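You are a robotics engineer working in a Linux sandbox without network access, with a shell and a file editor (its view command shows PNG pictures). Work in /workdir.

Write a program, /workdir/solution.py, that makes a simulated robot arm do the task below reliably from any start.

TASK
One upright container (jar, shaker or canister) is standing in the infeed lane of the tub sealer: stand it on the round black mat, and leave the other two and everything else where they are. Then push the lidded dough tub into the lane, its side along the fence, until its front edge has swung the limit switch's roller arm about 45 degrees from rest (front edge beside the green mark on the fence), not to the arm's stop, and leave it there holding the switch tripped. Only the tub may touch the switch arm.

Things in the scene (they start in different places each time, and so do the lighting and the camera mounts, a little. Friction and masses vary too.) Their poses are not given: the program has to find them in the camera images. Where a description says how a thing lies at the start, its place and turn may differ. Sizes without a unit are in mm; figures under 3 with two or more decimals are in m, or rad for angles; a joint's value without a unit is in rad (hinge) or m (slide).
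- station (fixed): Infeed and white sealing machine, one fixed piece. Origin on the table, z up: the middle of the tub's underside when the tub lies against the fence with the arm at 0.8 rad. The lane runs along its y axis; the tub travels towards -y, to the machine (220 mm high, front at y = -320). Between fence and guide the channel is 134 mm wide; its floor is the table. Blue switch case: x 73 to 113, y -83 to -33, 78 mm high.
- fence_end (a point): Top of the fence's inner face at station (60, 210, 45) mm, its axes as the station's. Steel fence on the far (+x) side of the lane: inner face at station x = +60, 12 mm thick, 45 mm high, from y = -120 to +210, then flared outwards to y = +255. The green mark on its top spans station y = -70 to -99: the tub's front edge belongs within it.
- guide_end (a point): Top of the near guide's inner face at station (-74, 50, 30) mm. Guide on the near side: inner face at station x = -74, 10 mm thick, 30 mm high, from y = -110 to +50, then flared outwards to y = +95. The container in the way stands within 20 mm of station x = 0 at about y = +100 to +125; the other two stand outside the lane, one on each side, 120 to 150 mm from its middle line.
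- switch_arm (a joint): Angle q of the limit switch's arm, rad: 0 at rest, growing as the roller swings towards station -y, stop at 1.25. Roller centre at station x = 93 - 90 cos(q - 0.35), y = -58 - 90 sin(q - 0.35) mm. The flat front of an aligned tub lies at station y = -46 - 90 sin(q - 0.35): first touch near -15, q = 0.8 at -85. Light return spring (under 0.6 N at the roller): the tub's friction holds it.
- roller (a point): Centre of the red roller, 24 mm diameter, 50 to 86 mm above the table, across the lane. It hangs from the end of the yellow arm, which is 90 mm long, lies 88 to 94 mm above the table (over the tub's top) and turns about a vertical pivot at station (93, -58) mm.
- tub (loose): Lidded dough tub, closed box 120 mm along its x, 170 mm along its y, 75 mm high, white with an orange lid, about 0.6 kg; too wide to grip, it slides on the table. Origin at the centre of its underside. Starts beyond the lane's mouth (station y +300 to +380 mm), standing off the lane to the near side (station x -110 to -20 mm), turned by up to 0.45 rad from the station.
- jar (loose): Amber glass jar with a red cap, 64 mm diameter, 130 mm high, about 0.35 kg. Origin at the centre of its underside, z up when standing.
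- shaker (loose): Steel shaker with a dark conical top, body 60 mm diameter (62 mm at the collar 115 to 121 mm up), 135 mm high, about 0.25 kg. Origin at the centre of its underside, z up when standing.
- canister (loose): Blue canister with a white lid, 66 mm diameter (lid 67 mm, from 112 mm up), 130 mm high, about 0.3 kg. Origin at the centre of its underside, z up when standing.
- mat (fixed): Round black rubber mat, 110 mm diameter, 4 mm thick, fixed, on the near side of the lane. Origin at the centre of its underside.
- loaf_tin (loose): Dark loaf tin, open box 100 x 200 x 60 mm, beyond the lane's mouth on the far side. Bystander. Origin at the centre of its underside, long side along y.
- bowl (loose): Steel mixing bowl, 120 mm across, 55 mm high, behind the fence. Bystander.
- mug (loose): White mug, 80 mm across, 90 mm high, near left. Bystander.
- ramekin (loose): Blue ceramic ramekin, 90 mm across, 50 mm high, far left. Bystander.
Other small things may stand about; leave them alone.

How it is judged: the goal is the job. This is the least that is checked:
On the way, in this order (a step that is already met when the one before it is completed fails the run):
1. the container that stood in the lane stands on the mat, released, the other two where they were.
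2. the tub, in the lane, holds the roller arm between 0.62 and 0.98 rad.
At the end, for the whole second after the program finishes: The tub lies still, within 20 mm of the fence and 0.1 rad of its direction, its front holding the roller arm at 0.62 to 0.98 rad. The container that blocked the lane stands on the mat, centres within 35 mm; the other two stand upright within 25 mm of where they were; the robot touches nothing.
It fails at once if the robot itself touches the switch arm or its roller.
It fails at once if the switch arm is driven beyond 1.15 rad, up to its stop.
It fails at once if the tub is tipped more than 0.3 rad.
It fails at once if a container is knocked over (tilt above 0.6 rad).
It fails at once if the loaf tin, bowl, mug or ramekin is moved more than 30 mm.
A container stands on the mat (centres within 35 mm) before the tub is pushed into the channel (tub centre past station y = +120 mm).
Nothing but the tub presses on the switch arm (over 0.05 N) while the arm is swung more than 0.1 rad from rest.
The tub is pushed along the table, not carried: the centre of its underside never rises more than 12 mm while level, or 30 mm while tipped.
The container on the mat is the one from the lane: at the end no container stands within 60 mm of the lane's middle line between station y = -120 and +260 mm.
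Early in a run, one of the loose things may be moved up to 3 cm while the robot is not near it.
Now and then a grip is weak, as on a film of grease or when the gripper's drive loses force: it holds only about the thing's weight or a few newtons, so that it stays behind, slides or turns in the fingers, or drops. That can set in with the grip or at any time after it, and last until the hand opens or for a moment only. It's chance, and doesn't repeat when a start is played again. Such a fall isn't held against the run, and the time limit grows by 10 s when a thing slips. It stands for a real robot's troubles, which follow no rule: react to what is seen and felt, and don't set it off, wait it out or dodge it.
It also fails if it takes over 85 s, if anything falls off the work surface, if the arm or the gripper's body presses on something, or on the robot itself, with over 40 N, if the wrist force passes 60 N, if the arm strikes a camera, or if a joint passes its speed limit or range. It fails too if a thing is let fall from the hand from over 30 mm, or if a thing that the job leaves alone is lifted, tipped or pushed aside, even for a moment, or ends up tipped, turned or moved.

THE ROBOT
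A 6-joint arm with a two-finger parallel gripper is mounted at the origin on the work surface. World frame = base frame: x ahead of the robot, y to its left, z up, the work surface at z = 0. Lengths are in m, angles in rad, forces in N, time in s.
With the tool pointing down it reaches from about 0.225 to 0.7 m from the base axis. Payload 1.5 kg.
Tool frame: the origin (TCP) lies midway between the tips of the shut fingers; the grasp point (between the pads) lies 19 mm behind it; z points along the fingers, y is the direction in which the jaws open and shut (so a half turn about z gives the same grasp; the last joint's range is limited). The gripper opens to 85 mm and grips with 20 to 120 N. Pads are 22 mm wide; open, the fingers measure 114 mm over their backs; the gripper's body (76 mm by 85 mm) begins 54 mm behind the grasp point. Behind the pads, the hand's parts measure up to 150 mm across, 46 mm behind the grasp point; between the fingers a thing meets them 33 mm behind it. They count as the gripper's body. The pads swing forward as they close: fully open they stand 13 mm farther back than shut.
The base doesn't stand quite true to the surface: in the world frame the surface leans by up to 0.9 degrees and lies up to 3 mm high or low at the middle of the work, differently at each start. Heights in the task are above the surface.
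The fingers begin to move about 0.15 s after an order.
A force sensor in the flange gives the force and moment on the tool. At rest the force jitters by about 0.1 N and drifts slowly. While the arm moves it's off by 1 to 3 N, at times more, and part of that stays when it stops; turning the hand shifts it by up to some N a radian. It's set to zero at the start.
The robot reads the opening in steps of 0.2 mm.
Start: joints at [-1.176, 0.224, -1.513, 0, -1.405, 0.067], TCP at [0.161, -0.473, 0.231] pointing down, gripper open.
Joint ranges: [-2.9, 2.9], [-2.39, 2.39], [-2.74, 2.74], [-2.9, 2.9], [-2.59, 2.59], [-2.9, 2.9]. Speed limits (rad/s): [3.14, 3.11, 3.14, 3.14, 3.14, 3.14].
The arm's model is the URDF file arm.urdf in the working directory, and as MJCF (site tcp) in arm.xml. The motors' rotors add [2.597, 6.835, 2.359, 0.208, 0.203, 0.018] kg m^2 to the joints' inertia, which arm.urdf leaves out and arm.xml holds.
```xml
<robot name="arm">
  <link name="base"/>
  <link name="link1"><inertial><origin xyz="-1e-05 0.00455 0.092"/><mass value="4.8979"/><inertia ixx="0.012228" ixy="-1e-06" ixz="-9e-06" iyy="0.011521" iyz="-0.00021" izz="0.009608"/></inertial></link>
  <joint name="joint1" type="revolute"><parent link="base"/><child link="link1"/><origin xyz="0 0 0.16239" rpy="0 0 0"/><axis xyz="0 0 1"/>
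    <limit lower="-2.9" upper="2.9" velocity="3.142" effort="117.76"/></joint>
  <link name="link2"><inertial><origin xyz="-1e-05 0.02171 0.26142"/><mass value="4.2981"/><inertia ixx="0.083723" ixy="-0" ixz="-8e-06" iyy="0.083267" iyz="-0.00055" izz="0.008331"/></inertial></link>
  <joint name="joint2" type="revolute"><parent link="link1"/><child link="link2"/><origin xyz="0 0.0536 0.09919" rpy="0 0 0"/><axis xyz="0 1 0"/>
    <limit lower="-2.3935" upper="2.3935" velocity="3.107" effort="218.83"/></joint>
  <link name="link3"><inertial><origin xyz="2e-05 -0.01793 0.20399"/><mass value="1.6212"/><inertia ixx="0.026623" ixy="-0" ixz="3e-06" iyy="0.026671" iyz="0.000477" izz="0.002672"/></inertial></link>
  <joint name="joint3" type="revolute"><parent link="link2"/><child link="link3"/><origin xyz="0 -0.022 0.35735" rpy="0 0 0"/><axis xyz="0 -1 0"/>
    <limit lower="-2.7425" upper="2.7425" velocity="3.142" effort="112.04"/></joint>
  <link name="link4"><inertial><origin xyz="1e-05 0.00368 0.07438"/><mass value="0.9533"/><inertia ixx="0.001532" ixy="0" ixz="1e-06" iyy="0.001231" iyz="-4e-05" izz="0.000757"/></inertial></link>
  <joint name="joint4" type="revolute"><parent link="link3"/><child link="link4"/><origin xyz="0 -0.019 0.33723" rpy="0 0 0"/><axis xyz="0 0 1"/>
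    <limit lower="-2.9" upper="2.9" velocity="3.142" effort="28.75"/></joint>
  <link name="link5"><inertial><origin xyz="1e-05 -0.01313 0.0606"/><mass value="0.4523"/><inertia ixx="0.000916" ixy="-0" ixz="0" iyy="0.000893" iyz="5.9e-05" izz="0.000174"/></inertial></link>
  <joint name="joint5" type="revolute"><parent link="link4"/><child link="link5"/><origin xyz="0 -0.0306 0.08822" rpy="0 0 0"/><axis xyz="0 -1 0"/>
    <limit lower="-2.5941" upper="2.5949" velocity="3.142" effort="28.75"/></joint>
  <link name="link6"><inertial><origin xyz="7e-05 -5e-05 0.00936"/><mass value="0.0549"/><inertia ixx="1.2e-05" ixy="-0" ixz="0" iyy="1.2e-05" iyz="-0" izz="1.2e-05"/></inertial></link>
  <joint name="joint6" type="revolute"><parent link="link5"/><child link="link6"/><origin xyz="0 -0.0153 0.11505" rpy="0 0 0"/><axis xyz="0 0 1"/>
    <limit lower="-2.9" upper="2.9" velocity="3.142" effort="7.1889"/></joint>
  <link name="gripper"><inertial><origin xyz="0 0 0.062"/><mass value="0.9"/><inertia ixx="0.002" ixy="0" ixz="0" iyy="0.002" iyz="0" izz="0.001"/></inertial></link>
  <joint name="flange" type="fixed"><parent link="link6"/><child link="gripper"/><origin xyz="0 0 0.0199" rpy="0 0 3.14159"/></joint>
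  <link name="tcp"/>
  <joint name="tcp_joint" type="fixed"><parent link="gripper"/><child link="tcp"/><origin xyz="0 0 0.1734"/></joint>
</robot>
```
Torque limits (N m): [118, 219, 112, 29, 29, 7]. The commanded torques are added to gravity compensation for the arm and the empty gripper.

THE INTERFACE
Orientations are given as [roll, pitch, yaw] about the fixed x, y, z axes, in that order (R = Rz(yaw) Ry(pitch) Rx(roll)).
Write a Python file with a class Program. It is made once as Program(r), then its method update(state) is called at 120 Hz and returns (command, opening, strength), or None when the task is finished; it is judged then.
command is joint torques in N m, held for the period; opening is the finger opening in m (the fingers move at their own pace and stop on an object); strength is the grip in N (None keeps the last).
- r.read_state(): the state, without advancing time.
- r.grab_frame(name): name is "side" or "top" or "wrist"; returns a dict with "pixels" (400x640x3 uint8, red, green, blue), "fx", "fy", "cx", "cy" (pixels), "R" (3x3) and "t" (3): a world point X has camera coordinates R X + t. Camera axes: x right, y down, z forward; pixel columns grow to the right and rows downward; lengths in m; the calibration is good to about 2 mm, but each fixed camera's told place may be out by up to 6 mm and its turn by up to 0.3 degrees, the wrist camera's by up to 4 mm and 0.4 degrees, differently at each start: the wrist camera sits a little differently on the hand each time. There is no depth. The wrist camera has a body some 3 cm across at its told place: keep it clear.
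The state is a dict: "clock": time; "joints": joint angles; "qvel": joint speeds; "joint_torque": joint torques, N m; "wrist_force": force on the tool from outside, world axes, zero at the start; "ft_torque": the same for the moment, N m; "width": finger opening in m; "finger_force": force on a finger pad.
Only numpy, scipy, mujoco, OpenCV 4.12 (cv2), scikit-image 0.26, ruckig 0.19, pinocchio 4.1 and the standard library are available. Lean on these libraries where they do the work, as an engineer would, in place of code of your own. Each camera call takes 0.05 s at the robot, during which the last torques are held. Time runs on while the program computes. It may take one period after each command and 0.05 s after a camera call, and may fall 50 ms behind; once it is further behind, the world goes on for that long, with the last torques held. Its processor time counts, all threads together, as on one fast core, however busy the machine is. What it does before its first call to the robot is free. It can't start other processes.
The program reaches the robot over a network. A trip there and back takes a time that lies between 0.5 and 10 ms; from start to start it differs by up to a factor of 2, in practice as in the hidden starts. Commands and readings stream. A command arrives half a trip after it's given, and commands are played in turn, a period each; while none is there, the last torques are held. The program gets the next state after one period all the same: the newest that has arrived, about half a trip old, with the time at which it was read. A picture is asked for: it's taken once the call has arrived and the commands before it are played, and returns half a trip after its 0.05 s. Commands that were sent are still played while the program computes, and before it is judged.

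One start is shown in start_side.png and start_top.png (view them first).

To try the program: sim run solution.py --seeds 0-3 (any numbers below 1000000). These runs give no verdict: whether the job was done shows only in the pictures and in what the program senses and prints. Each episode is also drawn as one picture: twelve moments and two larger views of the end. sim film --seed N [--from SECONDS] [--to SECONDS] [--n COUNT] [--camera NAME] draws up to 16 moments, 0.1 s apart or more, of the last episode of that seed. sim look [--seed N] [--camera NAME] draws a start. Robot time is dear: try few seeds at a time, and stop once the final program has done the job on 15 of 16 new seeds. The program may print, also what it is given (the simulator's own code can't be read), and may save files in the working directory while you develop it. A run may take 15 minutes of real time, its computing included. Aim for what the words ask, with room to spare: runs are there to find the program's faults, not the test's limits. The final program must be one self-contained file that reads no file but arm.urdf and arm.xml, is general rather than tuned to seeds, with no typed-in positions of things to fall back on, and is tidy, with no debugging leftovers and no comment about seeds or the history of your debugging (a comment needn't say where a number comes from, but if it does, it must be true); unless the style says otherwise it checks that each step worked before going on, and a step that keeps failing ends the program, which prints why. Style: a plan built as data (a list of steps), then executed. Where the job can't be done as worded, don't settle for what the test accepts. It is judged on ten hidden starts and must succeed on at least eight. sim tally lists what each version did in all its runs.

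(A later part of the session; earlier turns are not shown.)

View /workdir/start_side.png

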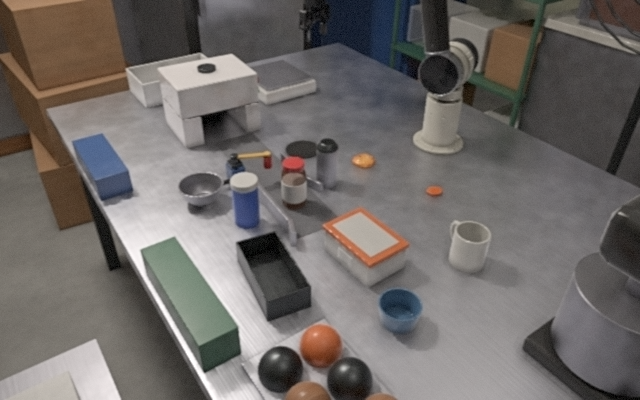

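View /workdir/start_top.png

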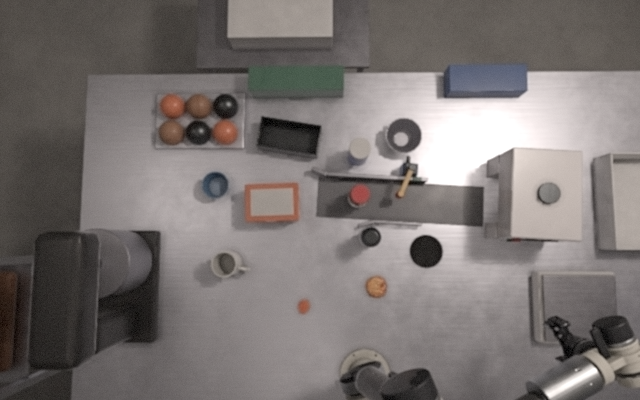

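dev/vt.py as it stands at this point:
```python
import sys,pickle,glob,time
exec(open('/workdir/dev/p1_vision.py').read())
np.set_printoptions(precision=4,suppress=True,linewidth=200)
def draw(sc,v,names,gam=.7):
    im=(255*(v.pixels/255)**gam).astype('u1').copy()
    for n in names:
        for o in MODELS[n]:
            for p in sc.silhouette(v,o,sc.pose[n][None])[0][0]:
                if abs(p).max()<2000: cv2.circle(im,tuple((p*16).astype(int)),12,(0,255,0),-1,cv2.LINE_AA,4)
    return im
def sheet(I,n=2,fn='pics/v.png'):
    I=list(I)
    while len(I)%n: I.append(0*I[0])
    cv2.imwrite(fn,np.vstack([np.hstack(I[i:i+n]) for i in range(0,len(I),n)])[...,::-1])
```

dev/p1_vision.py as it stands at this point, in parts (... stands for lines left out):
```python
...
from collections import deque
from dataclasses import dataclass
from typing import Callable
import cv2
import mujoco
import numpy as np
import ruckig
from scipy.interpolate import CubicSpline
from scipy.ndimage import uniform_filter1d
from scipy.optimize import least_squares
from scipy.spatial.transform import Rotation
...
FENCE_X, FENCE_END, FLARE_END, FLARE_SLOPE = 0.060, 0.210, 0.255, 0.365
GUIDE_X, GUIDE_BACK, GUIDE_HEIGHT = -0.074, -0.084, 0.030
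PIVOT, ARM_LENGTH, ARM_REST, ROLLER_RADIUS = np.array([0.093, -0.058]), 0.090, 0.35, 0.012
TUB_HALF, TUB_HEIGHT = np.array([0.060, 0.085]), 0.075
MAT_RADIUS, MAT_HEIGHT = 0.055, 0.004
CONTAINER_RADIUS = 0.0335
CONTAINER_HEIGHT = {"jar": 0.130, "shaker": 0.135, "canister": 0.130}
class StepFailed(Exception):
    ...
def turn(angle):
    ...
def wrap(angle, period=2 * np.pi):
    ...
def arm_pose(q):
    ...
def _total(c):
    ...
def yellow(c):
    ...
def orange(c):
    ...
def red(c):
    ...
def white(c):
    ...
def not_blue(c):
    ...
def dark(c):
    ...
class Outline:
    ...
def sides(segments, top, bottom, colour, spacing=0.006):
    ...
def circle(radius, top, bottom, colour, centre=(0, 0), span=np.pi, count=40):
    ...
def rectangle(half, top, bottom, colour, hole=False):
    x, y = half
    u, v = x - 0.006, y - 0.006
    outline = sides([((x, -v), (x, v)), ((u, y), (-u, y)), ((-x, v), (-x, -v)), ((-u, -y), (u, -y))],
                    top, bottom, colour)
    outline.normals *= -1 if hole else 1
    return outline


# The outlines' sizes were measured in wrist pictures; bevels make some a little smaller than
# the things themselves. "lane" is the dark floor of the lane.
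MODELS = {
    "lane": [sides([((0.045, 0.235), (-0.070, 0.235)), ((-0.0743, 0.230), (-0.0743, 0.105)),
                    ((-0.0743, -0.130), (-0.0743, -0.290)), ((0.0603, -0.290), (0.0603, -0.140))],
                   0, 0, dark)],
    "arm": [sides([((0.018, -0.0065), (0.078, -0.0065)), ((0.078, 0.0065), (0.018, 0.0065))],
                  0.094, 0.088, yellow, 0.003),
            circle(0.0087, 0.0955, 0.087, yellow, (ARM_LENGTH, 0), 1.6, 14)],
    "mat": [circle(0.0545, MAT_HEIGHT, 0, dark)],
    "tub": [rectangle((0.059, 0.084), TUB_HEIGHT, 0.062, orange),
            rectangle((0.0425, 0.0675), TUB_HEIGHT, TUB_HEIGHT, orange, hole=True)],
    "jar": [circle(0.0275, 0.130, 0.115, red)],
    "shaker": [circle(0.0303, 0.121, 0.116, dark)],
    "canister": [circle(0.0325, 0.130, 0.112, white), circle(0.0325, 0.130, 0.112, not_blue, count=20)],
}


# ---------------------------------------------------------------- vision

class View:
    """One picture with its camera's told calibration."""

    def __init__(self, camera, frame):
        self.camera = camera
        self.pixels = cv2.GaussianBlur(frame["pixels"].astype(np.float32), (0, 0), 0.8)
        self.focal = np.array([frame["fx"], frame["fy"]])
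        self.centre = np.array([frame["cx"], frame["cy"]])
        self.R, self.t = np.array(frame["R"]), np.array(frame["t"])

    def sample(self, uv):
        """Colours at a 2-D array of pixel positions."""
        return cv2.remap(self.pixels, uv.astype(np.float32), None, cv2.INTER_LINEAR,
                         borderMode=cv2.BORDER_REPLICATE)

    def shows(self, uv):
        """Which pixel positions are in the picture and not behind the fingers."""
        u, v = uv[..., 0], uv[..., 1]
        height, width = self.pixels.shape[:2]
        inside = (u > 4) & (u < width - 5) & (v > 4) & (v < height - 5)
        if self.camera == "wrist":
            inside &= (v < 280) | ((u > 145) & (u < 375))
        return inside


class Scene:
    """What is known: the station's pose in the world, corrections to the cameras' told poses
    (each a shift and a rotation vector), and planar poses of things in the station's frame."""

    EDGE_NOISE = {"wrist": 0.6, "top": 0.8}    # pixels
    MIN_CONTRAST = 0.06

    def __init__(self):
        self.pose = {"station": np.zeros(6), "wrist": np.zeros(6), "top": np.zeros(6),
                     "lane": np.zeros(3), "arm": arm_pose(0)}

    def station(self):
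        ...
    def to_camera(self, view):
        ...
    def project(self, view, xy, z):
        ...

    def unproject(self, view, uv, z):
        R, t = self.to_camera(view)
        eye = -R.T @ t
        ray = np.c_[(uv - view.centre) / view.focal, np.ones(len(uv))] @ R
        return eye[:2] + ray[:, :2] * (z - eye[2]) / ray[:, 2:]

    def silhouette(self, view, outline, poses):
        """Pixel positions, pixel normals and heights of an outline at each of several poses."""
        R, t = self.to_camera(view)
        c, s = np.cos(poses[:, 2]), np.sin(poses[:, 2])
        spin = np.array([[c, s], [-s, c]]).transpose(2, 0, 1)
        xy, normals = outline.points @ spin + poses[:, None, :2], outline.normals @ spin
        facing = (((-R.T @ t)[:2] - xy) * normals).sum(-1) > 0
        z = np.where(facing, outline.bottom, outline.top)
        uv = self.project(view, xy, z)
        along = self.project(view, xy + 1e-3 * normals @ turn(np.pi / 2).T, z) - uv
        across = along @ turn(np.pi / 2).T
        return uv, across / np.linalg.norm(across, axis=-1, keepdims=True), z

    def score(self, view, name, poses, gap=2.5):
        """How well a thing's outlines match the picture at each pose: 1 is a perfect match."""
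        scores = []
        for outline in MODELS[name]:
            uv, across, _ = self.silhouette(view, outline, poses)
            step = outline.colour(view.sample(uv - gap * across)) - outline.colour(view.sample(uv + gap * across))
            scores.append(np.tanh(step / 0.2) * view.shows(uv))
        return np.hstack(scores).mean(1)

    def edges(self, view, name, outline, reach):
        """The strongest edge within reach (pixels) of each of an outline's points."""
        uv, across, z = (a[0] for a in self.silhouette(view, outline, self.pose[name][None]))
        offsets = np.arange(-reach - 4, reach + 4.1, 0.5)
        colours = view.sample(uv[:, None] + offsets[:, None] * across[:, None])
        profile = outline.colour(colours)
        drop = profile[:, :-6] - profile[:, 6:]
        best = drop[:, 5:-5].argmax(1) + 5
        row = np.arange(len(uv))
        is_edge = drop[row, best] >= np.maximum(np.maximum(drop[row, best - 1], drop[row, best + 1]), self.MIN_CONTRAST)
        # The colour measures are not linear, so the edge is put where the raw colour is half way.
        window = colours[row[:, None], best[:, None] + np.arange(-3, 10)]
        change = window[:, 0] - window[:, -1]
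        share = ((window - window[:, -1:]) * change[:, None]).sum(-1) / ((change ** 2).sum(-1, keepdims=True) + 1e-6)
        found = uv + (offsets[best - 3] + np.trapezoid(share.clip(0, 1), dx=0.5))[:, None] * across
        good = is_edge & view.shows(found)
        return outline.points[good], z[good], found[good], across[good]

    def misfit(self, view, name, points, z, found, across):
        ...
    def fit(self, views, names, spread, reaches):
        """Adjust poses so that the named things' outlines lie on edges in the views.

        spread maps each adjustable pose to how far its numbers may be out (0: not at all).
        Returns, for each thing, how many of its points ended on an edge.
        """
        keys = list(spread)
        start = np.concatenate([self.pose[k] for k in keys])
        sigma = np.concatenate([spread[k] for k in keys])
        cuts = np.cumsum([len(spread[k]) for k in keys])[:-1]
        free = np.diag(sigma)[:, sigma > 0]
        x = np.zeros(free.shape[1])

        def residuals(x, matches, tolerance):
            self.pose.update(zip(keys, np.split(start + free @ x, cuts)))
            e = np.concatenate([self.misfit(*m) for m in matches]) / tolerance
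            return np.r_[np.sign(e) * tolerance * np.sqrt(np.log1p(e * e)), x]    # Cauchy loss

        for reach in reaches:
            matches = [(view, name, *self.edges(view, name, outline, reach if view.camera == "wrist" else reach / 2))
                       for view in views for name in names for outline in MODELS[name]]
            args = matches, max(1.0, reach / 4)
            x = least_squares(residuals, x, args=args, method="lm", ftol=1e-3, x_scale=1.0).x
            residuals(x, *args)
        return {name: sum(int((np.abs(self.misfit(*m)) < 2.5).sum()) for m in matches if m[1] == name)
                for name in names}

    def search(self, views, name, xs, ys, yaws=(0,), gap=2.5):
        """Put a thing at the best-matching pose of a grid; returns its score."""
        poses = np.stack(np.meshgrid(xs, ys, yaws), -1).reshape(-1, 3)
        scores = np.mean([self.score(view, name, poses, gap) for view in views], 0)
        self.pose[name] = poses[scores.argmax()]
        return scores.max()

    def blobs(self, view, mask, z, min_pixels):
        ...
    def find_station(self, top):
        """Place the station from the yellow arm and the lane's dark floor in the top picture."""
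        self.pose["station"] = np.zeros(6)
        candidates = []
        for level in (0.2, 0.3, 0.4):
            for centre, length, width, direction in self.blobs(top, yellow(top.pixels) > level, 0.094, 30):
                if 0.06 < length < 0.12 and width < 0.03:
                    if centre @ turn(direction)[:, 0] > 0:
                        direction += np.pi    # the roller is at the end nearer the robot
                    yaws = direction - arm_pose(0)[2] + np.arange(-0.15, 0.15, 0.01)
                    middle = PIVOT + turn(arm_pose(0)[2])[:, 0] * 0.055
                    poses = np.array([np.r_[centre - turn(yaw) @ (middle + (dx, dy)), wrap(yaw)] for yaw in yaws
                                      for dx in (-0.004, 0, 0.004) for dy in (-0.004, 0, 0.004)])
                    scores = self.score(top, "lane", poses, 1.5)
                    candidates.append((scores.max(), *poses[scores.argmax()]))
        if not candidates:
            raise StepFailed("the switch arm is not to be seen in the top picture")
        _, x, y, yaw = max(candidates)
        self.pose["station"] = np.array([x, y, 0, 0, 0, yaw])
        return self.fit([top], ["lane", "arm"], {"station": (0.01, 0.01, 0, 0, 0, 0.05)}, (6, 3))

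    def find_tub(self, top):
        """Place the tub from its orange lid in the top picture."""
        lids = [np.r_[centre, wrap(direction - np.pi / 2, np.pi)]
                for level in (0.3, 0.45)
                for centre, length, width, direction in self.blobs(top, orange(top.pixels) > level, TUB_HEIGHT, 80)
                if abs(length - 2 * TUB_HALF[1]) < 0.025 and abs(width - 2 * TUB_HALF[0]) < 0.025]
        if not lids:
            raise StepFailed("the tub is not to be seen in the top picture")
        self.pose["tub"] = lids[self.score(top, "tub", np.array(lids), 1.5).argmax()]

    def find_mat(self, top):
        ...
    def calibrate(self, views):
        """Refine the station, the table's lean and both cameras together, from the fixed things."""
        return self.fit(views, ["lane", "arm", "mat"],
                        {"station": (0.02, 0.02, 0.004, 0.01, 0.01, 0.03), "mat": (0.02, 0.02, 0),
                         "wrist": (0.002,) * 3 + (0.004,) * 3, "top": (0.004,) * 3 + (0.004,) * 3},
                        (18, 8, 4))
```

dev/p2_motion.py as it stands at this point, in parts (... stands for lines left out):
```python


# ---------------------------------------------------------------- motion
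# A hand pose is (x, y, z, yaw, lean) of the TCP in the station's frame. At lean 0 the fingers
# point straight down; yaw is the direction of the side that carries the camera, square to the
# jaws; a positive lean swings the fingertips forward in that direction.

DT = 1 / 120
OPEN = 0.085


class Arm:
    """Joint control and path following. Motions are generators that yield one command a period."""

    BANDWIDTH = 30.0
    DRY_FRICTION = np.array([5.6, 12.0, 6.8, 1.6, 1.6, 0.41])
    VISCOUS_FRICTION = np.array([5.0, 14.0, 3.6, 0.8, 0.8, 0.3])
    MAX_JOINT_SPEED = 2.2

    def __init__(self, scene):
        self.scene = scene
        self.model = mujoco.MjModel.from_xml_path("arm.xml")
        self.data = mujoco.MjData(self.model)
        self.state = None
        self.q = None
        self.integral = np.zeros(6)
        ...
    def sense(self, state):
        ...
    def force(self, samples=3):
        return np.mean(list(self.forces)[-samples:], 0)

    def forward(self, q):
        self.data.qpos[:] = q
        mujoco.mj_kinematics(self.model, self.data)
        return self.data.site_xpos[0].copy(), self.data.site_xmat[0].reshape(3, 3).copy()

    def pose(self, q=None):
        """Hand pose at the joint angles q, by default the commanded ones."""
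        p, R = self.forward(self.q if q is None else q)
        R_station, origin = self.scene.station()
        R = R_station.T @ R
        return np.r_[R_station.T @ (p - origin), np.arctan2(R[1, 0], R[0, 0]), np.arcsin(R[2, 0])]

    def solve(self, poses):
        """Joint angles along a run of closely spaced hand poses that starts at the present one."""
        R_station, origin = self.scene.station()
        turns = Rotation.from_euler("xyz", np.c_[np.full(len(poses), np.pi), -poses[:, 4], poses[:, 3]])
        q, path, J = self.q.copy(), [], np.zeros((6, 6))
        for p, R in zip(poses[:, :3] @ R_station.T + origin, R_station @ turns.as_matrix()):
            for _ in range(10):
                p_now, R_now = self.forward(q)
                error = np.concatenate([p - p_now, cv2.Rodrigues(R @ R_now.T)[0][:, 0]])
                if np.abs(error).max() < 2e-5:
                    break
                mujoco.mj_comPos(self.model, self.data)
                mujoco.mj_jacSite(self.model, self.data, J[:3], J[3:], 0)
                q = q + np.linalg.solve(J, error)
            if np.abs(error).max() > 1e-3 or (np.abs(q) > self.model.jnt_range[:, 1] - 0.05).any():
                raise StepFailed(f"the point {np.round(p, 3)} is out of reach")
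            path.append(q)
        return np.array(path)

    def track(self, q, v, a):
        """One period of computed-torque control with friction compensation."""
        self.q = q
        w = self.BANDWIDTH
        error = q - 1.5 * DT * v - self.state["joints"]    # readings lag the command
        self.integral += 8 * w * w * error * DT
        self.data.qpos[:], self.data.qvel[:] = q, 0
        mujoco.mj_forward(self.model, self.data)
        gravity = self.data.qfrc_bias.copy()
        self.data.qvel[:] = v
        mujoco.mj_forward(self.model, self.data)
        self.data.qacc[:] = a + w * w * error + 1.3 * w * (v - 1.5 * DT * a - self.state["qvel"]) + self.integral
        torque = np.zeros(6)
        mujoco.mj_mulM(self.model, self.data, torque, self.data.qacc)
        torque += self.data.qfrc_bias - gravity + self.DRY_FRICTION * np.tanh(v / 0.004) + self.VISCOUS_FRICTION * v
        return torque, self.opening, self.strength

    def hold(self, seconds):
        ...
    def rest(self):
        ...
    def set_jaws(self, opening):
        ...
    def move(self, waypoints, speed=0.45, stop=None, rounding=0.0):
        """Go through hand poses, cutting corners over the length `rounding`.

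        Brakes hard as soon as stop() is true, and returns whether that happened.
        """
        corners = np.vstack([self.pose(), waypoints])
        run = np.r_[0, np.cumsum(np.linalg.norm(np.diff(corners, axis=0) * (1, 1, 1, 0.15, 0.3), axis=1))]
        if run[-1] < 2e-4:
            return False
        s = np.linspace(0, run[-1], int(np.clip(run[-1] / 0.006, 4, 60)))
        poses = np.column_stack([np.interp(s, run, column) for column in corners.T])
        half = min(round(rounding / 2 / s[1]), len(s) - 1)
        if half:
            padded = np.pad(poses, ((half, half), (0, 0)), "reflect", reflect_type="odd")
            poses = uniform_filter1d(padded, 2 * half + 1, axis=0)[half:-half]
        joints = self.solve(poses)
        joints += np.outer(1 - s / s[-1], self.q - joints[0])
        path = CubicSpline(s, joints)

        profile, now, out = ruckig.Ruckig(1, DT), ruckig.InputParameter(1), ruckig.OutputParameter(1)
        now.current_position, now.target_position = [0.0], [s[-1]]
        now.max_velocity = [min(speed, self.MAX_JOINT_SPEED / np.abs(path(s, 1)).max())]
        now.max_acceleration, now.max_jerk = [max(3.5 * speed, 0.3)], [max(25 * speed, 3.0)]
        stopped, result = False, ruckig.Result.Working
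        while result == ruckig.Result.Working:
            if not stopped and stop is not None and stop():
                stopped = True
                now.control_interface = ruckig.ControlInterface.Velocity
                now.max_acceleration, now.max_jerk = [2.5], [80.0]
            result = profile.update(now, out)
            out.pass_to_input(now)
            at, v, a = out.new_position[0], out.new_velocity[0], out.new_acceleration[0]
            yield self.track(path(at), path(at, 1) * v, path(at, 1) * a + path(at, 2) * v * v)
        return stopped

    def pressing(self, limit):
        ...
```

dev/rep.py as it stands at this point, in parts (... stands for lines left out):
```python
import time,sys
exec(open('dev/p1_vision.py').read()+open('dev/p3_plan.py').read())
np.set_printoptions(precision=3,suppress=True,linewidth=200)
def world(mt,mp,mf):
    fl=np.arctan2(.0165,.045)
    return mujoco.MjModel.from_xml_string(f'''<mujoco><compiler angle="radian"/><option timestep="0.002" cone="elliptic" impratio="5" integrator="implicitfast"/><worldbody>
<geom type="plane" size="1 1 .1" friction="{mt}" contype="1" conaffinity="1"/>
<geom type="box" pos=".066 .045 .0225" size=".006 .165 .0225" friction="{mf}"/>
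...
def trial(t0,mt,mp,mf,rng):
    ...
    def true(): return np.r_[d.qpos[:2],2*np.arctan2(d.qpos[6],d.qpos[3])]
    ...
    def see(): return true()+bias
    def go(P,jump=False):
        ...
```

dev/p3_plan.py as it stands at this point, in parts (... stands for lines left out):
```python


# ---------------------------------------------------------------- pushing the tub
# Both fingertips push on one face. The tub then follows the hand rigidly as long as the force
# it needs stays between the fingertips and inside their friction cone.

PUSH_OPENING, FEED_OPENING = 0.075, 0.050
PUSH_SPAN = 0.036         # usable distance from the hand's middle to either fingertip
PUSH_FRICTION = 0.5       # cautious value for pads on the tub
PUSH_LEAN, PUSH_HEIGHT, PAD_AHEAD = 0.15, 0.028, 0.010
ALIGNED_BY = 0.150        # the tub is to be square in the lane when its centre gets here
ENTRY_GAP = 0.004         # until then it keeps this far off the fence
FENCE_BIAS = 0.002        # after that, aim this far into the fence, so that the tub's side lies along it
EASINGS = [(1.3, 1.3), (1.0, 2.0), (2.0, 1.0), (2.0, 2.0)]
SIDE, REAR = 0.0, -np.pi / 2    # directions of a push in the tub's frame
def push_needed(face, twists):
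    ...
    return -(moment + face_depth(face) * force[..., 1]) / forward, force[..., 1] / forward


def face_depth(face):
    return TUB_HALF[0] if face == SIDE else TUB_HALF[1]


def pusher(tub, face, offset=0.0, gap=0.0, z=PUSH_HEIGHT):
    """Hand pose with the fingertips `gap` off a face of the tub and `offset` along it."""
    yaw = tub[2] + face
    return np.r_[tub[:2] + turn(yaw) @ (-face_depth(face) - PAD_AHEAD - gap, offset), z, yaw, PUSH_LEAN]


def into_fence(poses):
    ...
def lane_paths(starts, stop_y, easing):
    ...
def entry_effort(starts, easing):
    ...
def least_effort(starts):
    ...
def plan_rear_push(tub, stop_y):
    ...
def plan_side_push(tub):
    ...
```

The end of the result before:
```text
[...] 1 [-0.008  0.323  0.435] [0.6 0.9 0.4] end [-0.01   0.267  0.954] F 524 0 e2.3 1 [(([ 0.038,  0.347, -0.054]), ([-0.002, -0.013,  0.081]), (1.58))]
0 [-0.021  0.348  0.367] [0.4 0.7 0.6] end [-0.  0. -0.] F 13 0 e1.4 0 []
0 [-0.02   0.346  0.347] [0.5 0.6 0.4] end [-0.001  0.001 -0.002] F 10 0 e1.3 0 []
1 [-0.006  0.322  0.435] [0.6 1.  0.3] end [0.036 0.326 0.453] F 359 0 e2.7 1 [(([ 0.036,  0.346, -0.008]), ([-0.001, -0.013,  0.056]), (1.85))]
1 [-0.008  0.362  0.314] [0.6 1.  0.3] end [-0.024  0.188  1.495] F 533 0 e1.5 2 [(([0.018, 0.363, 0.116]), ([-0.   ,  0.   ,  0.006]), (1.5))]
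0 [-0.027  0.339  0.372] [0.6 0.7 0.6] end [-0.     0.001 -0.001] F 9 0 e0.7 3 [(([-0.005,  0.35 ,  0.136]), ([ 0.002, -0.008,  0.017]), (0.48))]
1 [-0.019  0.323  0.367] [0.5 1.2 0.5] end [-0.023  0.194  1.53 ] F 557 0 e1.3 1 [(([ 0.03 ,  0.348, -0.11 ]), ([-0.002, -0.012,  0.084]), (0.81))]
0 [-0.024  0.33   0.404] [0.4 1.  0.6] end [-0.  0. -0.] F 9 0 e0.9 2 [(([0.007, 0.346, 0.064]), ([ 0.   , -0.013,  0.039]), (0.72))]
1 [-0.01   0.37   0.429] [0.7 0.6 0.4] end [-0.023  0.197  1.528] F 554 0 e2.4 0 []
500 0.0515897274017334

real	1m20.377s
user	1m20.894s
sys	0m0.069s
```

```bash
cd /workdir; python - <<'E'
def sub(fn,*pairs):
    s=open(fn).read()
    for a,b in pairs:
        assert a in s,a
        s=s.replace(a,b)
    open(fn,'w').write(s)
sub('dev/p1_vision.py',
('''    def silhouette(self, view, outline, poses):
        """Pixel positions, pixel normals and heights of an outline at each of several poses."""''',
'''    def silhouette(self, view, outline, poses, lift=0.0):
        """Pixel positions, outward normals (pixels per mm) and heights of an outline at several poses."""'''),
("outline.bottom, outline.top)\n","outline.bottom, outline.top) + lift\n"),
('''        across = along @ turn(np.pi / 2).T
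        return uv, across / np.linalg.norm(across, axis=-1, keepdims=True), z
''','''        return uv, along @ turn(np.pi / 2).T, z
'''),
("def score(self, view, name, poses, gap=2.5):","def score(self, view, name, poses, lift=0.0):"),
('''            uv, across, _ = self.silhouette(view, outline, poses)
            step = outline.colour(view.sample(uv - gap * across)) - outline.colour(view.sample(uv + gap * across))
''','''            uv, across, _ = self.silhouette(view, outline, poses, lift)
            gap = across * self.STRADDLE[view.camera]
            step = outline.colour(view.sample(uv - gap)) - outline.colour(view.sample(uv + gap))
'''),
('''    EDGE_NOISE = {"wrist": 0.6, "top": 0.8}    # pixels
''','''    EDGE_NOISE = {"wrist": 0.6, "top": 2.5}    # mm
    STRADDLE = {"wrist": 2.5, "top": 5.0}      # mm to either side of an edge at which colours are compared
'''),
('''within reach (pixels) of''','''within reach (mm) of'''),
('''        offsets = np.arange(-reach - 4''','''        scale = np.linalg.norm(across, axis=1, keepdims=True)
        across = across / scale
        reach = np.clip(reach * np.median(scale), 2, 25)
        offsets = np.arange(-reach - 4'''),
("found[good], across[good]","found[good], (across / scale)[good]"),
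("self.edges(view, name, outline, reach if view.camera == \"wrist\" else reach / 2))","self.edges(view, name, outline, reach))"),
("args = matches, max(1.0, reach / 4)","args = matches, max(1.0, reach / 4 / min(self.EDGE_NOISE[view.camera] for view in views))"),
("yaws=(0,), gap=2.5)","yaws=(0,))"),("name, poses, gap) for","name, poses) for"),(", poses, 1.5)",", poses)"),("np.array(lids), 1.5)","np.array(lids))"),
("(6, 3))","(18, 9))"),("(18, 8, 4))","(18, 7, 3))"),
)
sub('dev/p2_motion.py',
('''# A hand pose is (x, y, z, yaw, lean) of the TCP in the station's frame. At lean 0 the fingers
# point straight down; yaw is the direction of the side that carries the camera, square to the
# jaws; a positive lean swings the fingertips forward in that direction.
''','''# A hand pose is (x, y, z, yaw, roll, lean) of the TCP in the station's frame. Yaw is the direction
# of the side that carries the camera, square to the jaws. From pointing straight down, roll swings
# the fingertips to the left of that direction and lean swings them forward.
'''),
('''OPEN = 0.085
''','''OPEN = 0.085
DOWN = np.diag([1.0, -1.0, -1.0])


def upright(xy, z, yaw):
    return np.r_[xy[:2], z, yaw, 0, 0]


def at_height(pose, z):
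    return np.r_[pose[:2], z, pose[3:]]
'''),
('''        R = R_station.T @ R
        return np.r_[R_station.T @ (p - origin), np.arctan2(R[1, 0], R[0, 0]), np.arcsin(R[2, 0])]
''','''        angles = Rotation.from_matrix(R_station.T @ R @ DOWN).as_euler("ZXY") * (1, 1, -1)
        return np.r_[R_station.T @ (p - origin), angles]
'''),
('''Rotation.from_euler("xyz", np.c_[np.full(len(poses), np.pi), -poses[:, 4], poses[:, 3]])''','''Rotation.from_euler("ZXY", poses[:, 3:] * (1, 1, -1)).as_matrix() @ DOWN'''),
("turns.as_matrix()):","turns):"),("(1, 1, 1, 0.15, 0.3)","(1, 1, 1, 0.15, 0.3, 0.3)"),
('''    def pose(self, q=None):
        """Hand pose at the joint angles q, by default the commanded ones."""
        p, R = self.forward(self.q if q is None else q)''','''    def pose(self):
        """The hand pose now commanded."""
        p, R = self.forward(self.q)'''),
('''    def track(self''','''    def roll_to_reach(self, pose):
        """The roll that brings the wrist in towards the base when a pose would stretch the arm."""
        R_station, origin = self.scene.station()
        wrist = pose[:3] + Rotation.from_euler("ZXY", (pose[3], 0, -pose[5])).apply((0, 0, self.WRIST_TO_TCP))
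        stretch = np.linalg.norm(R_station @ wrist + origin - self.SHOULDER) - self.EASY_REACH
        return np.clip(stretch / 0.22, 0, 0.35)

    def track(self'''),
("    MAX_JOINT_SPEED = 2.2\n","    MAX_JOINT_SPEED = 2.2\n    SHOULDER, WRIST_TO_TCP, EASY_REACH = np.array([0, 0, 0.262]), 0.308, 0.73\n"),
)
sub('dev/p3_plan.py',
("offset=0.0, gap=0.0, z=PUSH_HEIGHT)","offset=0.0, gap=0.0, roll=0.0)"),("offset), z, yaw, PUSH_LEAN]","offset), PUSH_HEIGHT, yaw, roll, PUSH_LEAN]"),
('''    usable = (np.maximum.accumulate(into_fence(arcs), 1) < -0.003) & (np.abs(arcs[..., 0]) < 0.05) \\
        & (np.abs(arcs[..., 2]) < 0.5) & (arcs[..., 1] > ALIGNED_BY + 0.10) & (arcs[..., 1] < max(tub[1] + 0.005, 0.36))
    arc, end = np.nonzero(usable)
''','''    x, y, yaw = np.moveaxis(arcs, -1, 0)
    far_corner = x + TUB_HALF[0] * np.cos(yaw) + TUB_HALF[1] * np.abs(np.sin(yaw))
    clear = np.logical_and.accumulate((into_fence(arcs) < -0.003) & (far_corner < FAR_LIMIT), 1)
    arc, end = np.nonzero(clear & (x > -0.05) & (np.abs(yaw) < 0.5) & (y > FLARE_END) & (y < max(tub[1] + 0.01, 0.36)))
'''),
("EASINGS =","FAR_LIMIT = 0.100         # the loaf tin stands beyond this x\nEASINGS ="),
('''

# ---------------------------------------------------------------- pushing the tub''','''

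# ---------------------------------------------------------------- carrying the container

GRIP_DEPTH = 0.045        # of the TCP below the container's top
GRIP_OPENING = 0.045      # narrower than any container, yet an emptied hand does not snap shut
LOW_LIFT, GUIDE_LIFT = 0.010, GUIDE_HEIGHT + 0.009
TRAVEL_HEIGHT = 0.185     # fingertips well above the containers


def over_guide(xy):
    """Whether a container at xy overlaps the guide or its flare, with a margin."""
    x, y = xy[..., 0], xy[..., 1]
    middle = (GUIDE_X + GUIDE_BACK) / 2 - FLARE_SLOPE * np.clip(y - 0.050, 0, 0.045)
    return np.hypot(x - middle, y - y.clip(-0.110, 0.095)) < CONTAINER_RADIUS + 0.013


def plan_carry(start, goal, others):
    """A route between the other containers and the switch, and the hand's yaw for it.

    Returns points along the route, the yaw and the least room left beside the container.
    """
    switch = PIVOT + np.outer(np.linspace(0, ARM_LENGTH, 4), turn(arm_pose(0)[2])[:, 0])
    centres = np.vstack([others, switch])
    radii = np.r_[[CONTAINER_RADIUS] * len(others), [ROLLER_RADIUS] * len(switch)]

    def room(points, radius):
        return (np.linalg.norm(points[..., None, :] - centres, axis=-1) - radii - radius).min((-1, -2))

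    vias = np.stack(np.meshgrid(np.arange(-0.20, 0.01, 0.006), np.arange(-0.12, 0.12, 0.006)), -1).reshape(-1, 2)
    vias = np.vstack([(start + goal) / 2, vias])
    routes = np.concatenate([np.linspace(start, vias, 20, axis=1), np.linspace(vias, goal, 20, axis=1)[:, 1:]], 1)
    steps = np.linalg.norm(np.diff(routes, axis=1), axis=-1)
    cost = 0.1 * (steps * (1 + over_guide(routes[:, 1:]))).sum(1)
    route = routes[(np.minimum(room(routes[:, 3:], CONTAINER_RADIUS), 0.025) - cost).argmax()]

    # Jaws that lie along the way keep the hand narrow and the container between the pads.
    yaws = np.arange(-2.1, 0.9, 0.1)
    jaws = np.c_[-np.sin(yaws), np.cos(yaws)]
    fingers = np.concatenate([route + side * 0.048 * jaws[:, None] for side in (-1, 1)], 1)
    along = np.abs(jaws @ (goal - start)) / (np.linalg.norm(goal - start) + 1e-6)
    yaw = yaws[(np.minimum(room(fingers, 0.020), 0.02) + 0.005 * along).argmax()]
    return route, yaw, room(route[3:], CONTAINER_RADIUS)


# ---------------------------------------------------------------- pushing the tub'''),
)
E
cat > dev/p4_task.py <<'E'


# ---------------------------------------------------------------- the job

def require(condition, otherwise):
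    if not condition:
        raise StepFailed(otherwise)


def around(centre, half, step):
    return centre + np.arange(-round(half / step), round(half / step) + 1) * step


class Job:
    """The actions, checks and recoveries that the plan is made of; each is a generator of commands."""

    def __init__(self, robot):
        self.robot = robot
        self.scene = Scene()
        self.arm = Arm(self.scene)
        self.blocker = None       # name of the container that stands in the lane
        self.route = None
        self.room = None
        self.grip_height = None
        self.grip_width = None
        self.grip_force = None

    # ---- looking

    def look(self, camera):
        yield from self.arm.rest()
        return View(camera, self.robot.grab_frame(camera))

    def travel(self, pose):
        """Go to a pose by way of a height that clears the things round the lane."""
        now = self.arm.pose()
        way = [at_height(now, TRAVEL_HEIGHT)] if now[2] < TRAVEL_HEIGHT - 0.005 else []
        yield from self.arm.move(way + [pose], rounding=0.04)

    def locate_container(self, name, views, half):
        """Find an upright container within `half` of where it was last known to be."""
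        x, y, _ = self.scene.pose[name]
        score = self.scene.search(views, name, around(x, half, 0.003), around(y, half, 0.003))
        support = self.scene.fit(views, [name], {name: (0.01, 0.01, 0)}, (4, 2))[name]
        require(score > 0.3 and support >= 16, f"the {name} is not to be seen standing upright")

    def locate_tub(self, view, half):
        x, y, yaw = self.scene.pose["tub"]
        self.scene.search([view], "tub", around(x, half, 0.004), around(y, half, 0.004), around(yaw, 0.12, 0.03))
        support = self.scene.fit([view], ["tub"], {"tub": (0.01, 0.01, 0.05)}, (5, 2))["tub"]
        require(support >= 25, "the tub is not where it was expected")
        return self.scene.pose["tub"].copy()

    def look_down_at_tub(self, yaw):
        """Find the tub from above, turning to the top camera if it has strayed."""
        yield from self.travel(upright(self.scene.pose["tub"], 0.20, yaw))
        view = yield from self.look("wrist")
        return self.locate_tub(view, 0.036)

    # ---- survey

    def survey(self):
        """Find the station from the top, then refine it with wrist pictures from three sides."""
        top = yield from self.look("top")
        self.scene.find_station(top)
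        self.scene.find_mat(top)
        views, way = [top], [at_height(self.arm.pose(), 0.30)]
        for xy, yaw in (((-0.03, -0.04), np.pi / 2), ((-0.03, 0.03), 0), ((-0.02, 0.02), -np.pi / 2)):
            yield from self.arm.move(way + [upright(xy, 0.31, yaw)], rounding=0.08 if way else 0)
            views.append((yield from self.look("wrist")))
            way = []
        self.support = self.scene.calibrate(views)

    def check_survey(self):
        for name, least in (("lane", 140), ("arm", 90), ("mat", 45)):
            require(self.support[name] >= least, f"the pictures do not agree on the {name}")
        yield from ()

    def find_containers(self):
        yield from self.arm.move([upright((-0.02, 0.11), 0.30, -np.pi / 2)])
        views = [(yield from self.look("wrist"))]
        for name in CONTAINER_HEIGHT:
            self.scene.search(views, name, around(0, 0.19, 0.004), around(0.09, 0.09, 0.004))
            self.locate_container(name, views, 0.003)
        self.blocker = min(CONTAINER_HEIGHT, key=lambda name: abs(self.scene.pose[name][0]))

    def check_containers(self):
        near, middle, far = sorted(self.scene.pose[name][0] for name in CONTAINER_HEIGHT)
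        require(near < GUIDE_X < middle < FENCE_X < far, "there is not exactly one container in the lane")
        yield from ()

    # ---- the container

    def plan_route(self):
        others = [self.scene.pose[name][:2] for name in CONTAINER_HEIGHT if name != self.blocker]
        self.route, yaw, self.room = plan_carry(self.scene.pose[self.blocker][:2], self.scene.pose["mat"][:2], others)
        return yaw

    def grip(self):
        """Take a close look at the container and grip it from above."""
        arm, name = self.arm, self.blocker
        arm.opening = OPEN
        yaw = self.plan_route()
        yield from self.travel(upright(self.scene.pose[name], TRAVEL_HEIGHT, yaw))
        self.locate_container(name, [(yield from self.look("wrist"))], 0.045)
        require(not over_guide(self.scene.pose[name][:2]) or self.stands_clear(), f"the {name} leans on the guide")
        yaw = self.plan_route()
        self.grip_height = CONTAINER_HEIGHT[name] - GRIP_DEPTH
        above = upright(self.scene.pose[name], CONTAINER_HEIGHT[name] + 0.012, yaw)
        yield from arm.move([at_height(above, TRAVEL_HEIGHT - 0.015), above], 0.2, rounding=0.01)
        yield from arm.hold(0.1)
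        touched = yield from arm.move([at_height(above, self.grip_height)], 0.06, arm.pressing(8))
        require(not touched, f"the fingers met the {name} on the way down")
        yield from arm.set_jaws(GRIP_OPENING)
        self.grip_width, self.grip_force = arm.state["width"], arm.state["finger_force"]

    def check_grip(self):
        """The jaws are at a container's width, and it comes along when the hand lifts a little."""
        require(0.052 < self.grip_width < 0.072, f"the jaws closed to {self.grip_width * 1e3:.0f} mm")
        yield from self.carry_to([self.arm.pose()], LOW_LIFT, 0.06)
        yield from self.check_hold()

    def slipping(self):
        state = self.arm.state
        return state["width"] < self.grip_width - 0.003 or state["finger_force"] < 0.4 * self.grip_force

    def check_hold(self):
        """See in the wrist picture that the container has not slid down between the pads."""
        view = yield from self.look("wrist")
        hand = self.arm.pose()
        slides = np.arange(-0.008, 0.050, 0.001)
        lifts = hand[2] - self.grip_height - slides
        scores = self.scene.score(view, self.blocker, np.tile(np.r_[hand[:2], 0], (len(slides), 1)), lifts[:, None])
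        slide = slides[scores > 0.9 * scores.max()].mean()
        print("HOLD", slide, scores.max(), self.arm.force(8), self.arm.state["width"], self.arm.state["finger_force"])
        require(slide < 0.005 and not self.slipping(), f"the {self.blocker} has slipped in the fingers")

    def carry_to(self, points, lift, speed):
        """Carry the container through points. A slip stops the hand, though not above the guide."""
        arm = self.arm
        yaw, bumped = arm.pose()[3], arm.pressing(7)
        stopped = yield from arm.move([upright(xy, self.grip_height + lift, yaw) for xy in points], speed,
                                      lambda: bumped() or (self.slipping() and not over_guide(arm.pose()[:2])),
                                      rounding=0.02 if len(points) > 1 else 0)
        require(not stopped, f"the {self.blocker} has slipped or met something")

    def carry(self):
        """Stay close to the table up to the guide, then rise just enough to cross it."""
        crossing = np.flatnonzero(over_guide(self.route))
        if self.room < 0.008:
            low_until, lift = 0, max(CONTAINER_HEIGHT.values()) + 0.015
        elif len(crossing):
            low_until, lift = max(crossing[0] - 1, 0), GUIDE_LIFT
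        else:
            low_until, lift = 0, LOW_LIFT + MAT_HEIGHT
        if low_until:
            yield from self.carry_to(self.route[1:low_until + 1], LOW_LIFT, 0.12)
        yield from self.carry_to(self.route[low_until][None], lift, 0.12)
        yield from self.check_hold()
        yield from self.carry_to(self.route[low_until + 1:], lift, 0.22)

    def set_down(self):
        """Lower the container until it bears on what is under it, let go and rise."""
        arm = self.arm
        hand = arm.pose()
        if hand[2] > self.grip_height + GUIDE_LIFT + 0.01:
            yield from arm.move([at_height(hand, self.grip_height + GUIDE_LIFT)], 0.08, arm.pressing(6))
        yield from arm.hold(0.1)
        landed = arm.pressing(5)
        if arm.pose()[2] > self.grip_height + LOW_LIFT:
            yield from arm.move([at_height(hand, self.grip_height + LOW_LIFT)], 0.035, landed)
        if not landed():
            yield from arm.move([at_height(hand, self.grip_height - 0.003)], 0.012, landed)
        print("DOWN", arm.pose()[2] - self.grip_height, arm.force())
        yield from arm.set_jaws(OPEN)
        self.scene.pose[self.blocker] = np.r_[hand[:2], 0]
        self.grip_width = None
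        yield from arm.move([at_height(hand, max(TRAVEL_HEIGHT, arm.pose()[2]))], 0.2)

    def check_on_mat(self):
        self.locate_container(self.blocker, [(yield from self.look("wrist"))], 0.045)
        off = np.linalg.norm((self.scene.pose[self.blocker] - self.scene.pose["mat"])[:2])
        print("OFF", off)
        require(off < 0.018, f"the {self.blocker} stands {off * 1e3:.0f} mm from the middle of the mat")

    def put_aside(self):
        """Recovery: set the container down at the nearest spot of its route that is off the guide."""
        hand = self.arm.pose()
        if self.grip_width is None:
            yield from self.arm.move([at_height(hand, max(TRAVEL_HEIGHT, hand[2]))], 0.2)
            return
        if over_guide(hand[:2]) and hand[2] > self.grip_height + GUIDE_HEIGHT:
            free = self.route[~over_guide(self.route)]
            spot = free[np.linalg.norm(free - hand[:2], axis=1).argmin()]
            yield from self.arm.move([upright(spot, hand[2], hand[3])], 0.08, self.arm.pressing(15))
        yield from self.set_down()

    # ---- the tub

    def find_tub(self):
        top = yield from self.look("top")
        self.scene.find_tub(top)
        yield from self.look_down_at_tub(0)

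    def approach(self, face, offset=0.0):
        """Bring the fingertips down a little way off a face of the tub."""
        arm = self.arm
        ready = pusher(self.scene.pose["tub"], face, offset, 0.014)
        above = at_height(ready, TUB_HEIGHT + 0.02 if ready[1] > FLARE_END else TRAVEL_HEIGHT - 0.03)
        ready[4] = above[4] = arm.roll_to_reach(above)
        yield from arm.move([at_height(above, above[2] + 0.03), above], rounding=0.03)
        yield from arm.hold(0.1)
        touched = yield from arm.move([ready], 0.08, arm.pressing(8))
        require(not touched, "the fingers met something on the way down beside the tub")

    def push(self, path, face, offset=0.0):
        """Push the tub through the poses of path."""
        arm = self.arm
        roll = arm.roll_to_reach(pusher(path[0], face, offset))
        poses = [pusher(path[0], face, offset, 0.004, roll)] + [pusher(tub, face, offset, 0, roll) for tub in path]
        yield from arm.move(poses[:1], 0.08, arm.pressing(20))
        jammed = yield from arm.move(poses[1:], 0.07, arm.pressing(22))
        self.scene.pose["tub"] = path[np.linalg.norm(np.array(poses)[1:, :2] - arm.pose()[:2], axis=1).argmin()]
        require(not jammed, "the tub has jammed")

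    def withdraw(self):
        """Back the fingers off the tub and rise."""
        hand = self.arm.pose()
        if hand[2] < TUB_HEIGHT + 0.015:
            hand[:2] -= 0.010 * turn(hand[3])[:, 0]
            yield from self.arm.move([hand], 0.1)
            height = TUB_HEIGHT + 0.04 if hand[1] > FLARE_END else TRAVEL_HEIGHT
            yield from self.arm.move([at_height(hand, height)], 0.25)

    def line_up(self):
        """Push the tub from the near side until it can be steered into the lane from behind."""
        for _ in range(3):
            tub = self.scene.pose["tub"]
            effort = least_effort(tub[None])[0] if tub[1] > FLARE_END else 0
            if effort < 0.45:
                break
            arc, offset, effort_after = plan_side_push(tub)
            print("SIDE", tub, effort, arc[-1] if arc is not None else None, offset, effort_after)
            if effort_after > effort - 0.2:
                break
            self.arm.opening = PUSH_OPENING
            yield from self.approach(SIDE, offset)
            yield from self.push(arc, SIDE, offset)
            yield from self.withdraw()
            yield from self.look_down_at_tub(-np.pi / 2)

    def check_lined_up(self):
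        tub = self.scene.pose["tub"]
        print("LINED", tub, least_effort(tub[None]))
        require(tub[1] < FLARE_END or least_effort(tub[None])[0] < 2.5, "the tub cannot be lined up with the lane")
        yield from ()

    def feed(self):
        """Push the tub down the lane from behind in short strokes, finding it again after each."""
        arm, tub = self.arm, self.scene.pose["tub"]
        arm.opening = PUSH_OPENING if tub[1] > ALIGNED_BY + 0.04 else FEED_OPENING
        yield from self.approach(REAR)
        for _ in range(10):
            strokes = np.ceil(max(tub[1], 0.01) / 0.07)
            if tub[1] < ALIGNED_BY + 0.04 and arm.opening > FEED_OPENING:
                yield from arm.move([pusher(tub, REAR, gap=0.004)], 0.08)
                yield from arm.set_jaws(FEED_OPENING)
            yield from self.push(plan_rear_push(tub, tub[1] * (1 - 1 / strokes)), REAR)
            if strokes == 1:
                break
            want = self.scene.pose["tub"]
            tub = self.locate_tub((yield from self.look("wrist")), 0.012)
            print("FEED", want, tub)
            require(abs(tub[2] - want[2]) < 0.1 and np.abs(tub - want)[:2].max() < 0.012,
                    "the tub is not following the hand")
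        yield from self.withdraw()

    def check_tripped(self):
        """From above: the tub lies along the fence and holds the arm at about 45 degrees."""
        yield from self.travel(upright((0, -0.02), 0.22, -np.pi / 2))
        view = yield from self.look("wrist")
        x, y, yaw = self.locate_tub(view, 0.024)
        self.scene.search([view], "arm", PIVOT[:1], PIVOT[1:], arm_pose(0)[2] + np.arange(0, 1.25, 0.02))
        support = self.scene.fit([view], ["arm"], {"arm": (0, 0, 0.1)}, (4, 2))["arm"]
        q = self.scene.pose["arm"][2] - arm_pose(0)[2]
        print(f"switch arm at {q:.2f} rad; tub {-x * 1e3:.1f} mm off the fence, turned {yaw:.3f} rad, "
              f"front edge at y = {(y - TUB_HALF[1]) * 1e3:.0f} mm")
        require(support >= 20, "the switch arm is not to be seen")
        require(0.68 < q < 0.92, f"the switch arm stands at {q:.2f} rad")
        require(x > -0.008 and abs(yaw) < 0.05, "the tub does not lie along the fence")

    def find_tub_again(self):
        """Recovery: get clear of the tub and see where it is."""
        yield from self.withdraw()
        yield from self.look_down_at_tub(-np.pi / 2)


@dataclass
class Step:
    name: str
    action: Callable
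    check: Callable = None
    recover: Callable = None    # run after a failure
    resume: str = None          # the step to go on from after a failure; by default this one
    tries: int = 3


PLAN = [
    Step("survey the station", Job.survey, Job.check_survey, tries=2),
    Step("find the containers", Job.find_containers, Job.check_containers),
    Step("grip the container", Job.grip, Job.check_grip, Job.put_aside, tries=4),
    Step("carry it to the mat", Job.carry, recover=Job.put_aside, resume="grip the container", tries=4),
    Step("stand it on the mat", Job.set_down, Job.check_on_mat, resume="grip the container"),
    Step("find the tub", Job.find_tub),
    Step("line the tub up", Job.line_up, Job.check_lined_up, Job.find_tub_again),
    Step("push the tub to the switch", Job.feed, Job.check_tripped, Job.find_tub_again, resume="line the tub up"),
]


def execute(plan, job):
    """Run the plan's steps in turn, recovering and resuming after a failure while tries remain."""
    names = [step.name for step in plan]
    failures = dict.fromkeys(names, 0)
    index = 0
    while index < len(plan):
        step = plan[index]
        try:
            yield from step.action(job)
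            if step.check:
                yield from step.check(job)
            print(f"{job.arm.state['clock']:.1f} s: done: {step.name}")
            index += 1
            continue
        except StepFailed as why:
            failures[step.name] += 1
            print(f"{job.arm.state['clock']:.1f} s: failed: {step.name}: {why}")
        try:
            if step.recover:
                yield from step.recover(job)
            require(failures[step.name] < step.tries, f"it has failed {step.tries} times")
        except StepFailed as why:
            print(f"giving up at '{step.name}': {why}")
            break
        index = names.index(step.resume or step.name)
    yield from job.arm.rest()


class Program:
    def __init__(self, robot):
        self.job = Job(robot)
        self.commands = execute(PLAN, self.job)

    def update(self, state):
        self.job.arm.sense(state)
        return next(self.commands, None)
E
sed -i '/stands_clear/d' dev/p4_task.py
cat > dev/log_tail.py <<'E'


import pickle,time,builtins
np.set_printoptions(precision=4,suppress=True,linewidth=200)
_P=Program
class _R:
    def __init__(s,r,p): s.r=r; s.p=p
    def grab_frame(s,n):
        f=s.r.grab_frame(n); s.p.F.append(dict(f,name=n,clock=s.p.job.arm.state['clock'],pose={k:v.copy() for k,v in s.p.job.scene.pose.items()})); return f
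class Program(_P):
    def __init__(s,r):
        s.F=[]; s.L=[]; _P.__init__(s,_R(r,s))
    def update(s,st):
        try: c=_P.update(s,st)
        except Exception: s.save(); raise
        s.L.append(np.r_[st['clock'],s.job.arm.q,st['joints'],st['wrist_force'],st['width'],st['finger_force']])
        if c is None: s.save()
        return c
    def save(s):
        fn=f'/workdir/data/run_{int(time.time()*100)%10**7}.pkl'; print(fn)
        pickle.dump((s.F,np.array(s.L),s.job.scene.pose),open(fn,'wb'))
E
cat > dev/build.sh <<'E'
cd /workdir; cat dev/p1_vision.py dev/p2_motion.py dev/p3_plan.py dev/p4_task.py > solution.py; cat solution.py dev/log_tail.py > dev/logged.py
E
sh dev/build.sh
cat > dev/t6.py <<'E'
exec(open('dev/vt.py').read());exec(open('solution.py').read())
for fn in sorted(glob.glob('data/sw*')):
  F,L=pickle.load(open(fn,'rb'))
  V=[View(f['name'],f) for f in F];top=V[0];W=V[1:]
  j=Job(None);sc=j.scene;sc.find_station(top);sc.find_mat(top);t=time.time()
  c=sc.calibrate([top]+W[:3]);print(c,sc.pose['station'],sc.pose['wrist'],time.time()-t)
  for n in CONTAINER_HEIGHT:
    s=sc.search([W[3]],n,around(0,.19,.004),around(.09,.09,.004));print(n,s,sc.fit([W[3]],[n],{n:(.01,.01,0)},(4,2)),sc.pose[n])
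  j.blocker=min(CONTAINER_HEIGHT,key=lambda n:abs(sc.pose[n][0]));t=time.time();print(j.plan_route(),j.room,j.route[[0,19,-1]].ravel(),over_guide(j.route).sum(),time.time()-t)
  sc.find_tub(top);print(sc.pose['tub']);t=time.time();print(j.locate_tub(W[5],.036),time.time()-t,j.locate_tub(W[6],.012))
E
python dev/t6.py
```

```text
{'lane': 261, 'arm': 209, 'mat': 106} [ 0.5678 -0.1722  0.0014 -0.0022  0.0062 -0.127 ] [ 0.0005  0.0006 -0.0009 -0.002   0.0004 -0.0054] 0.15172839164733887
jar 0.9640194 {'jar': 27} [-0.1362  0.0737  0.    ]
shaker 0.7866451 {'shaker': 34} [0.0109 0.1132 0.    ]
canister 0.4673855 {'canister': 32} [0.1443 0.1259 0.    ]
-0.5999999999999988 0.02507508321675607 [ 0.0109  0.1132 -0.128  -0.066  -0.1596 -0.1492] 12 0.01011037826538086
[-0.0566  0.3308 -0.2973]
[-0.0555  0.33   -0.2945] 0.09882903099060059 [-0.0559  0.3292 -0.2935]
{'lane': 257, 'arm': 194, 'mat': 127} [ 0.5877 -0.1323  0.001   0.001   0.0105  0.135 ] [-0.002   0.0028 -0.0002 -0.0017 -0.0009 -0.0019] 0.17316222190856934
jar 0.98598194 {'jar': 38} [0.0018 0.1004 0.    ]
shaker 0.62257004 {'shaker': 27} [0.1312 0.0995 0.    ]
canister 0.30272424 {'canister': 12} [0.0823 0.1422 0.    ]
-0.09999999999999831 0.048703201172081656 [ 0.0018  0.1004 -0.134   0.018  -0.1653 -0.0818] 11 0.010346651077270508
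[-0.0815  0.3318 -0.0791]
[-0.0819  0.3337 -0.0805] 0.09062719345092773 [-0.0822  0.3335 -0.0798]
{'lane': 254, 'arm': 202, 'mat': 128} [ 0.5761 -0.1431  0.0022 -0.005   0.01    0.0831] [ 0.0019  0.0016 -0.0008  0.0033  0.0017 -0.0001] 0.16432785987854004
jar 0.8082134 {'jar': 29} [0.1342 0.1145 0.    ]
shaker 0.9919882 {'shaker': 34} [-0.1446  0.0742  0.    ]
canister 0.66725224 {'canister': 41} [-0.0147  0.1103  0.    ]
-0.5999999999999988 0.0282963624230729 [-0.0147  0.1103 -0.032   0.036  -0.1563 -0.0814] 14 0.009963035583496094
[-0.0457  0.3708  0.3809]
[-0.0456  0.3729  0.3766] 0.08177661895751953 [-0.0458  0.3731  0.3758]
{'lane': 256, 'arm': 201, 'mat': 111} [ 0.549  -0.0854  0.002   0.0013  0.0012  0.0859] [-0.0011  0.0022 -0.0005 -0.0013  0.0031  0.0034] 0.14012646675109863
jar 0.9920333 {'jar': 36} [-0.0116  0.1117  0.    ]
shaker 0.7760841 {'shaker': 29} [0.133  0.1093 0.    ]
canister 0.3888293 {'canister': 18} [0.072  0.1374 0.    ]
-0.1999999999999984 0.04077611914758787 [-0.0116  0.1117 -0.128   0.054  -0.1754 -0.1302] 12 0.009943723678588867
[-0.0311  0.3322 -0.1141]
[-0.0318  0.3312 -0.1156] 0.07879424095153809 [-0.0321  0.331  -0.1133]
```

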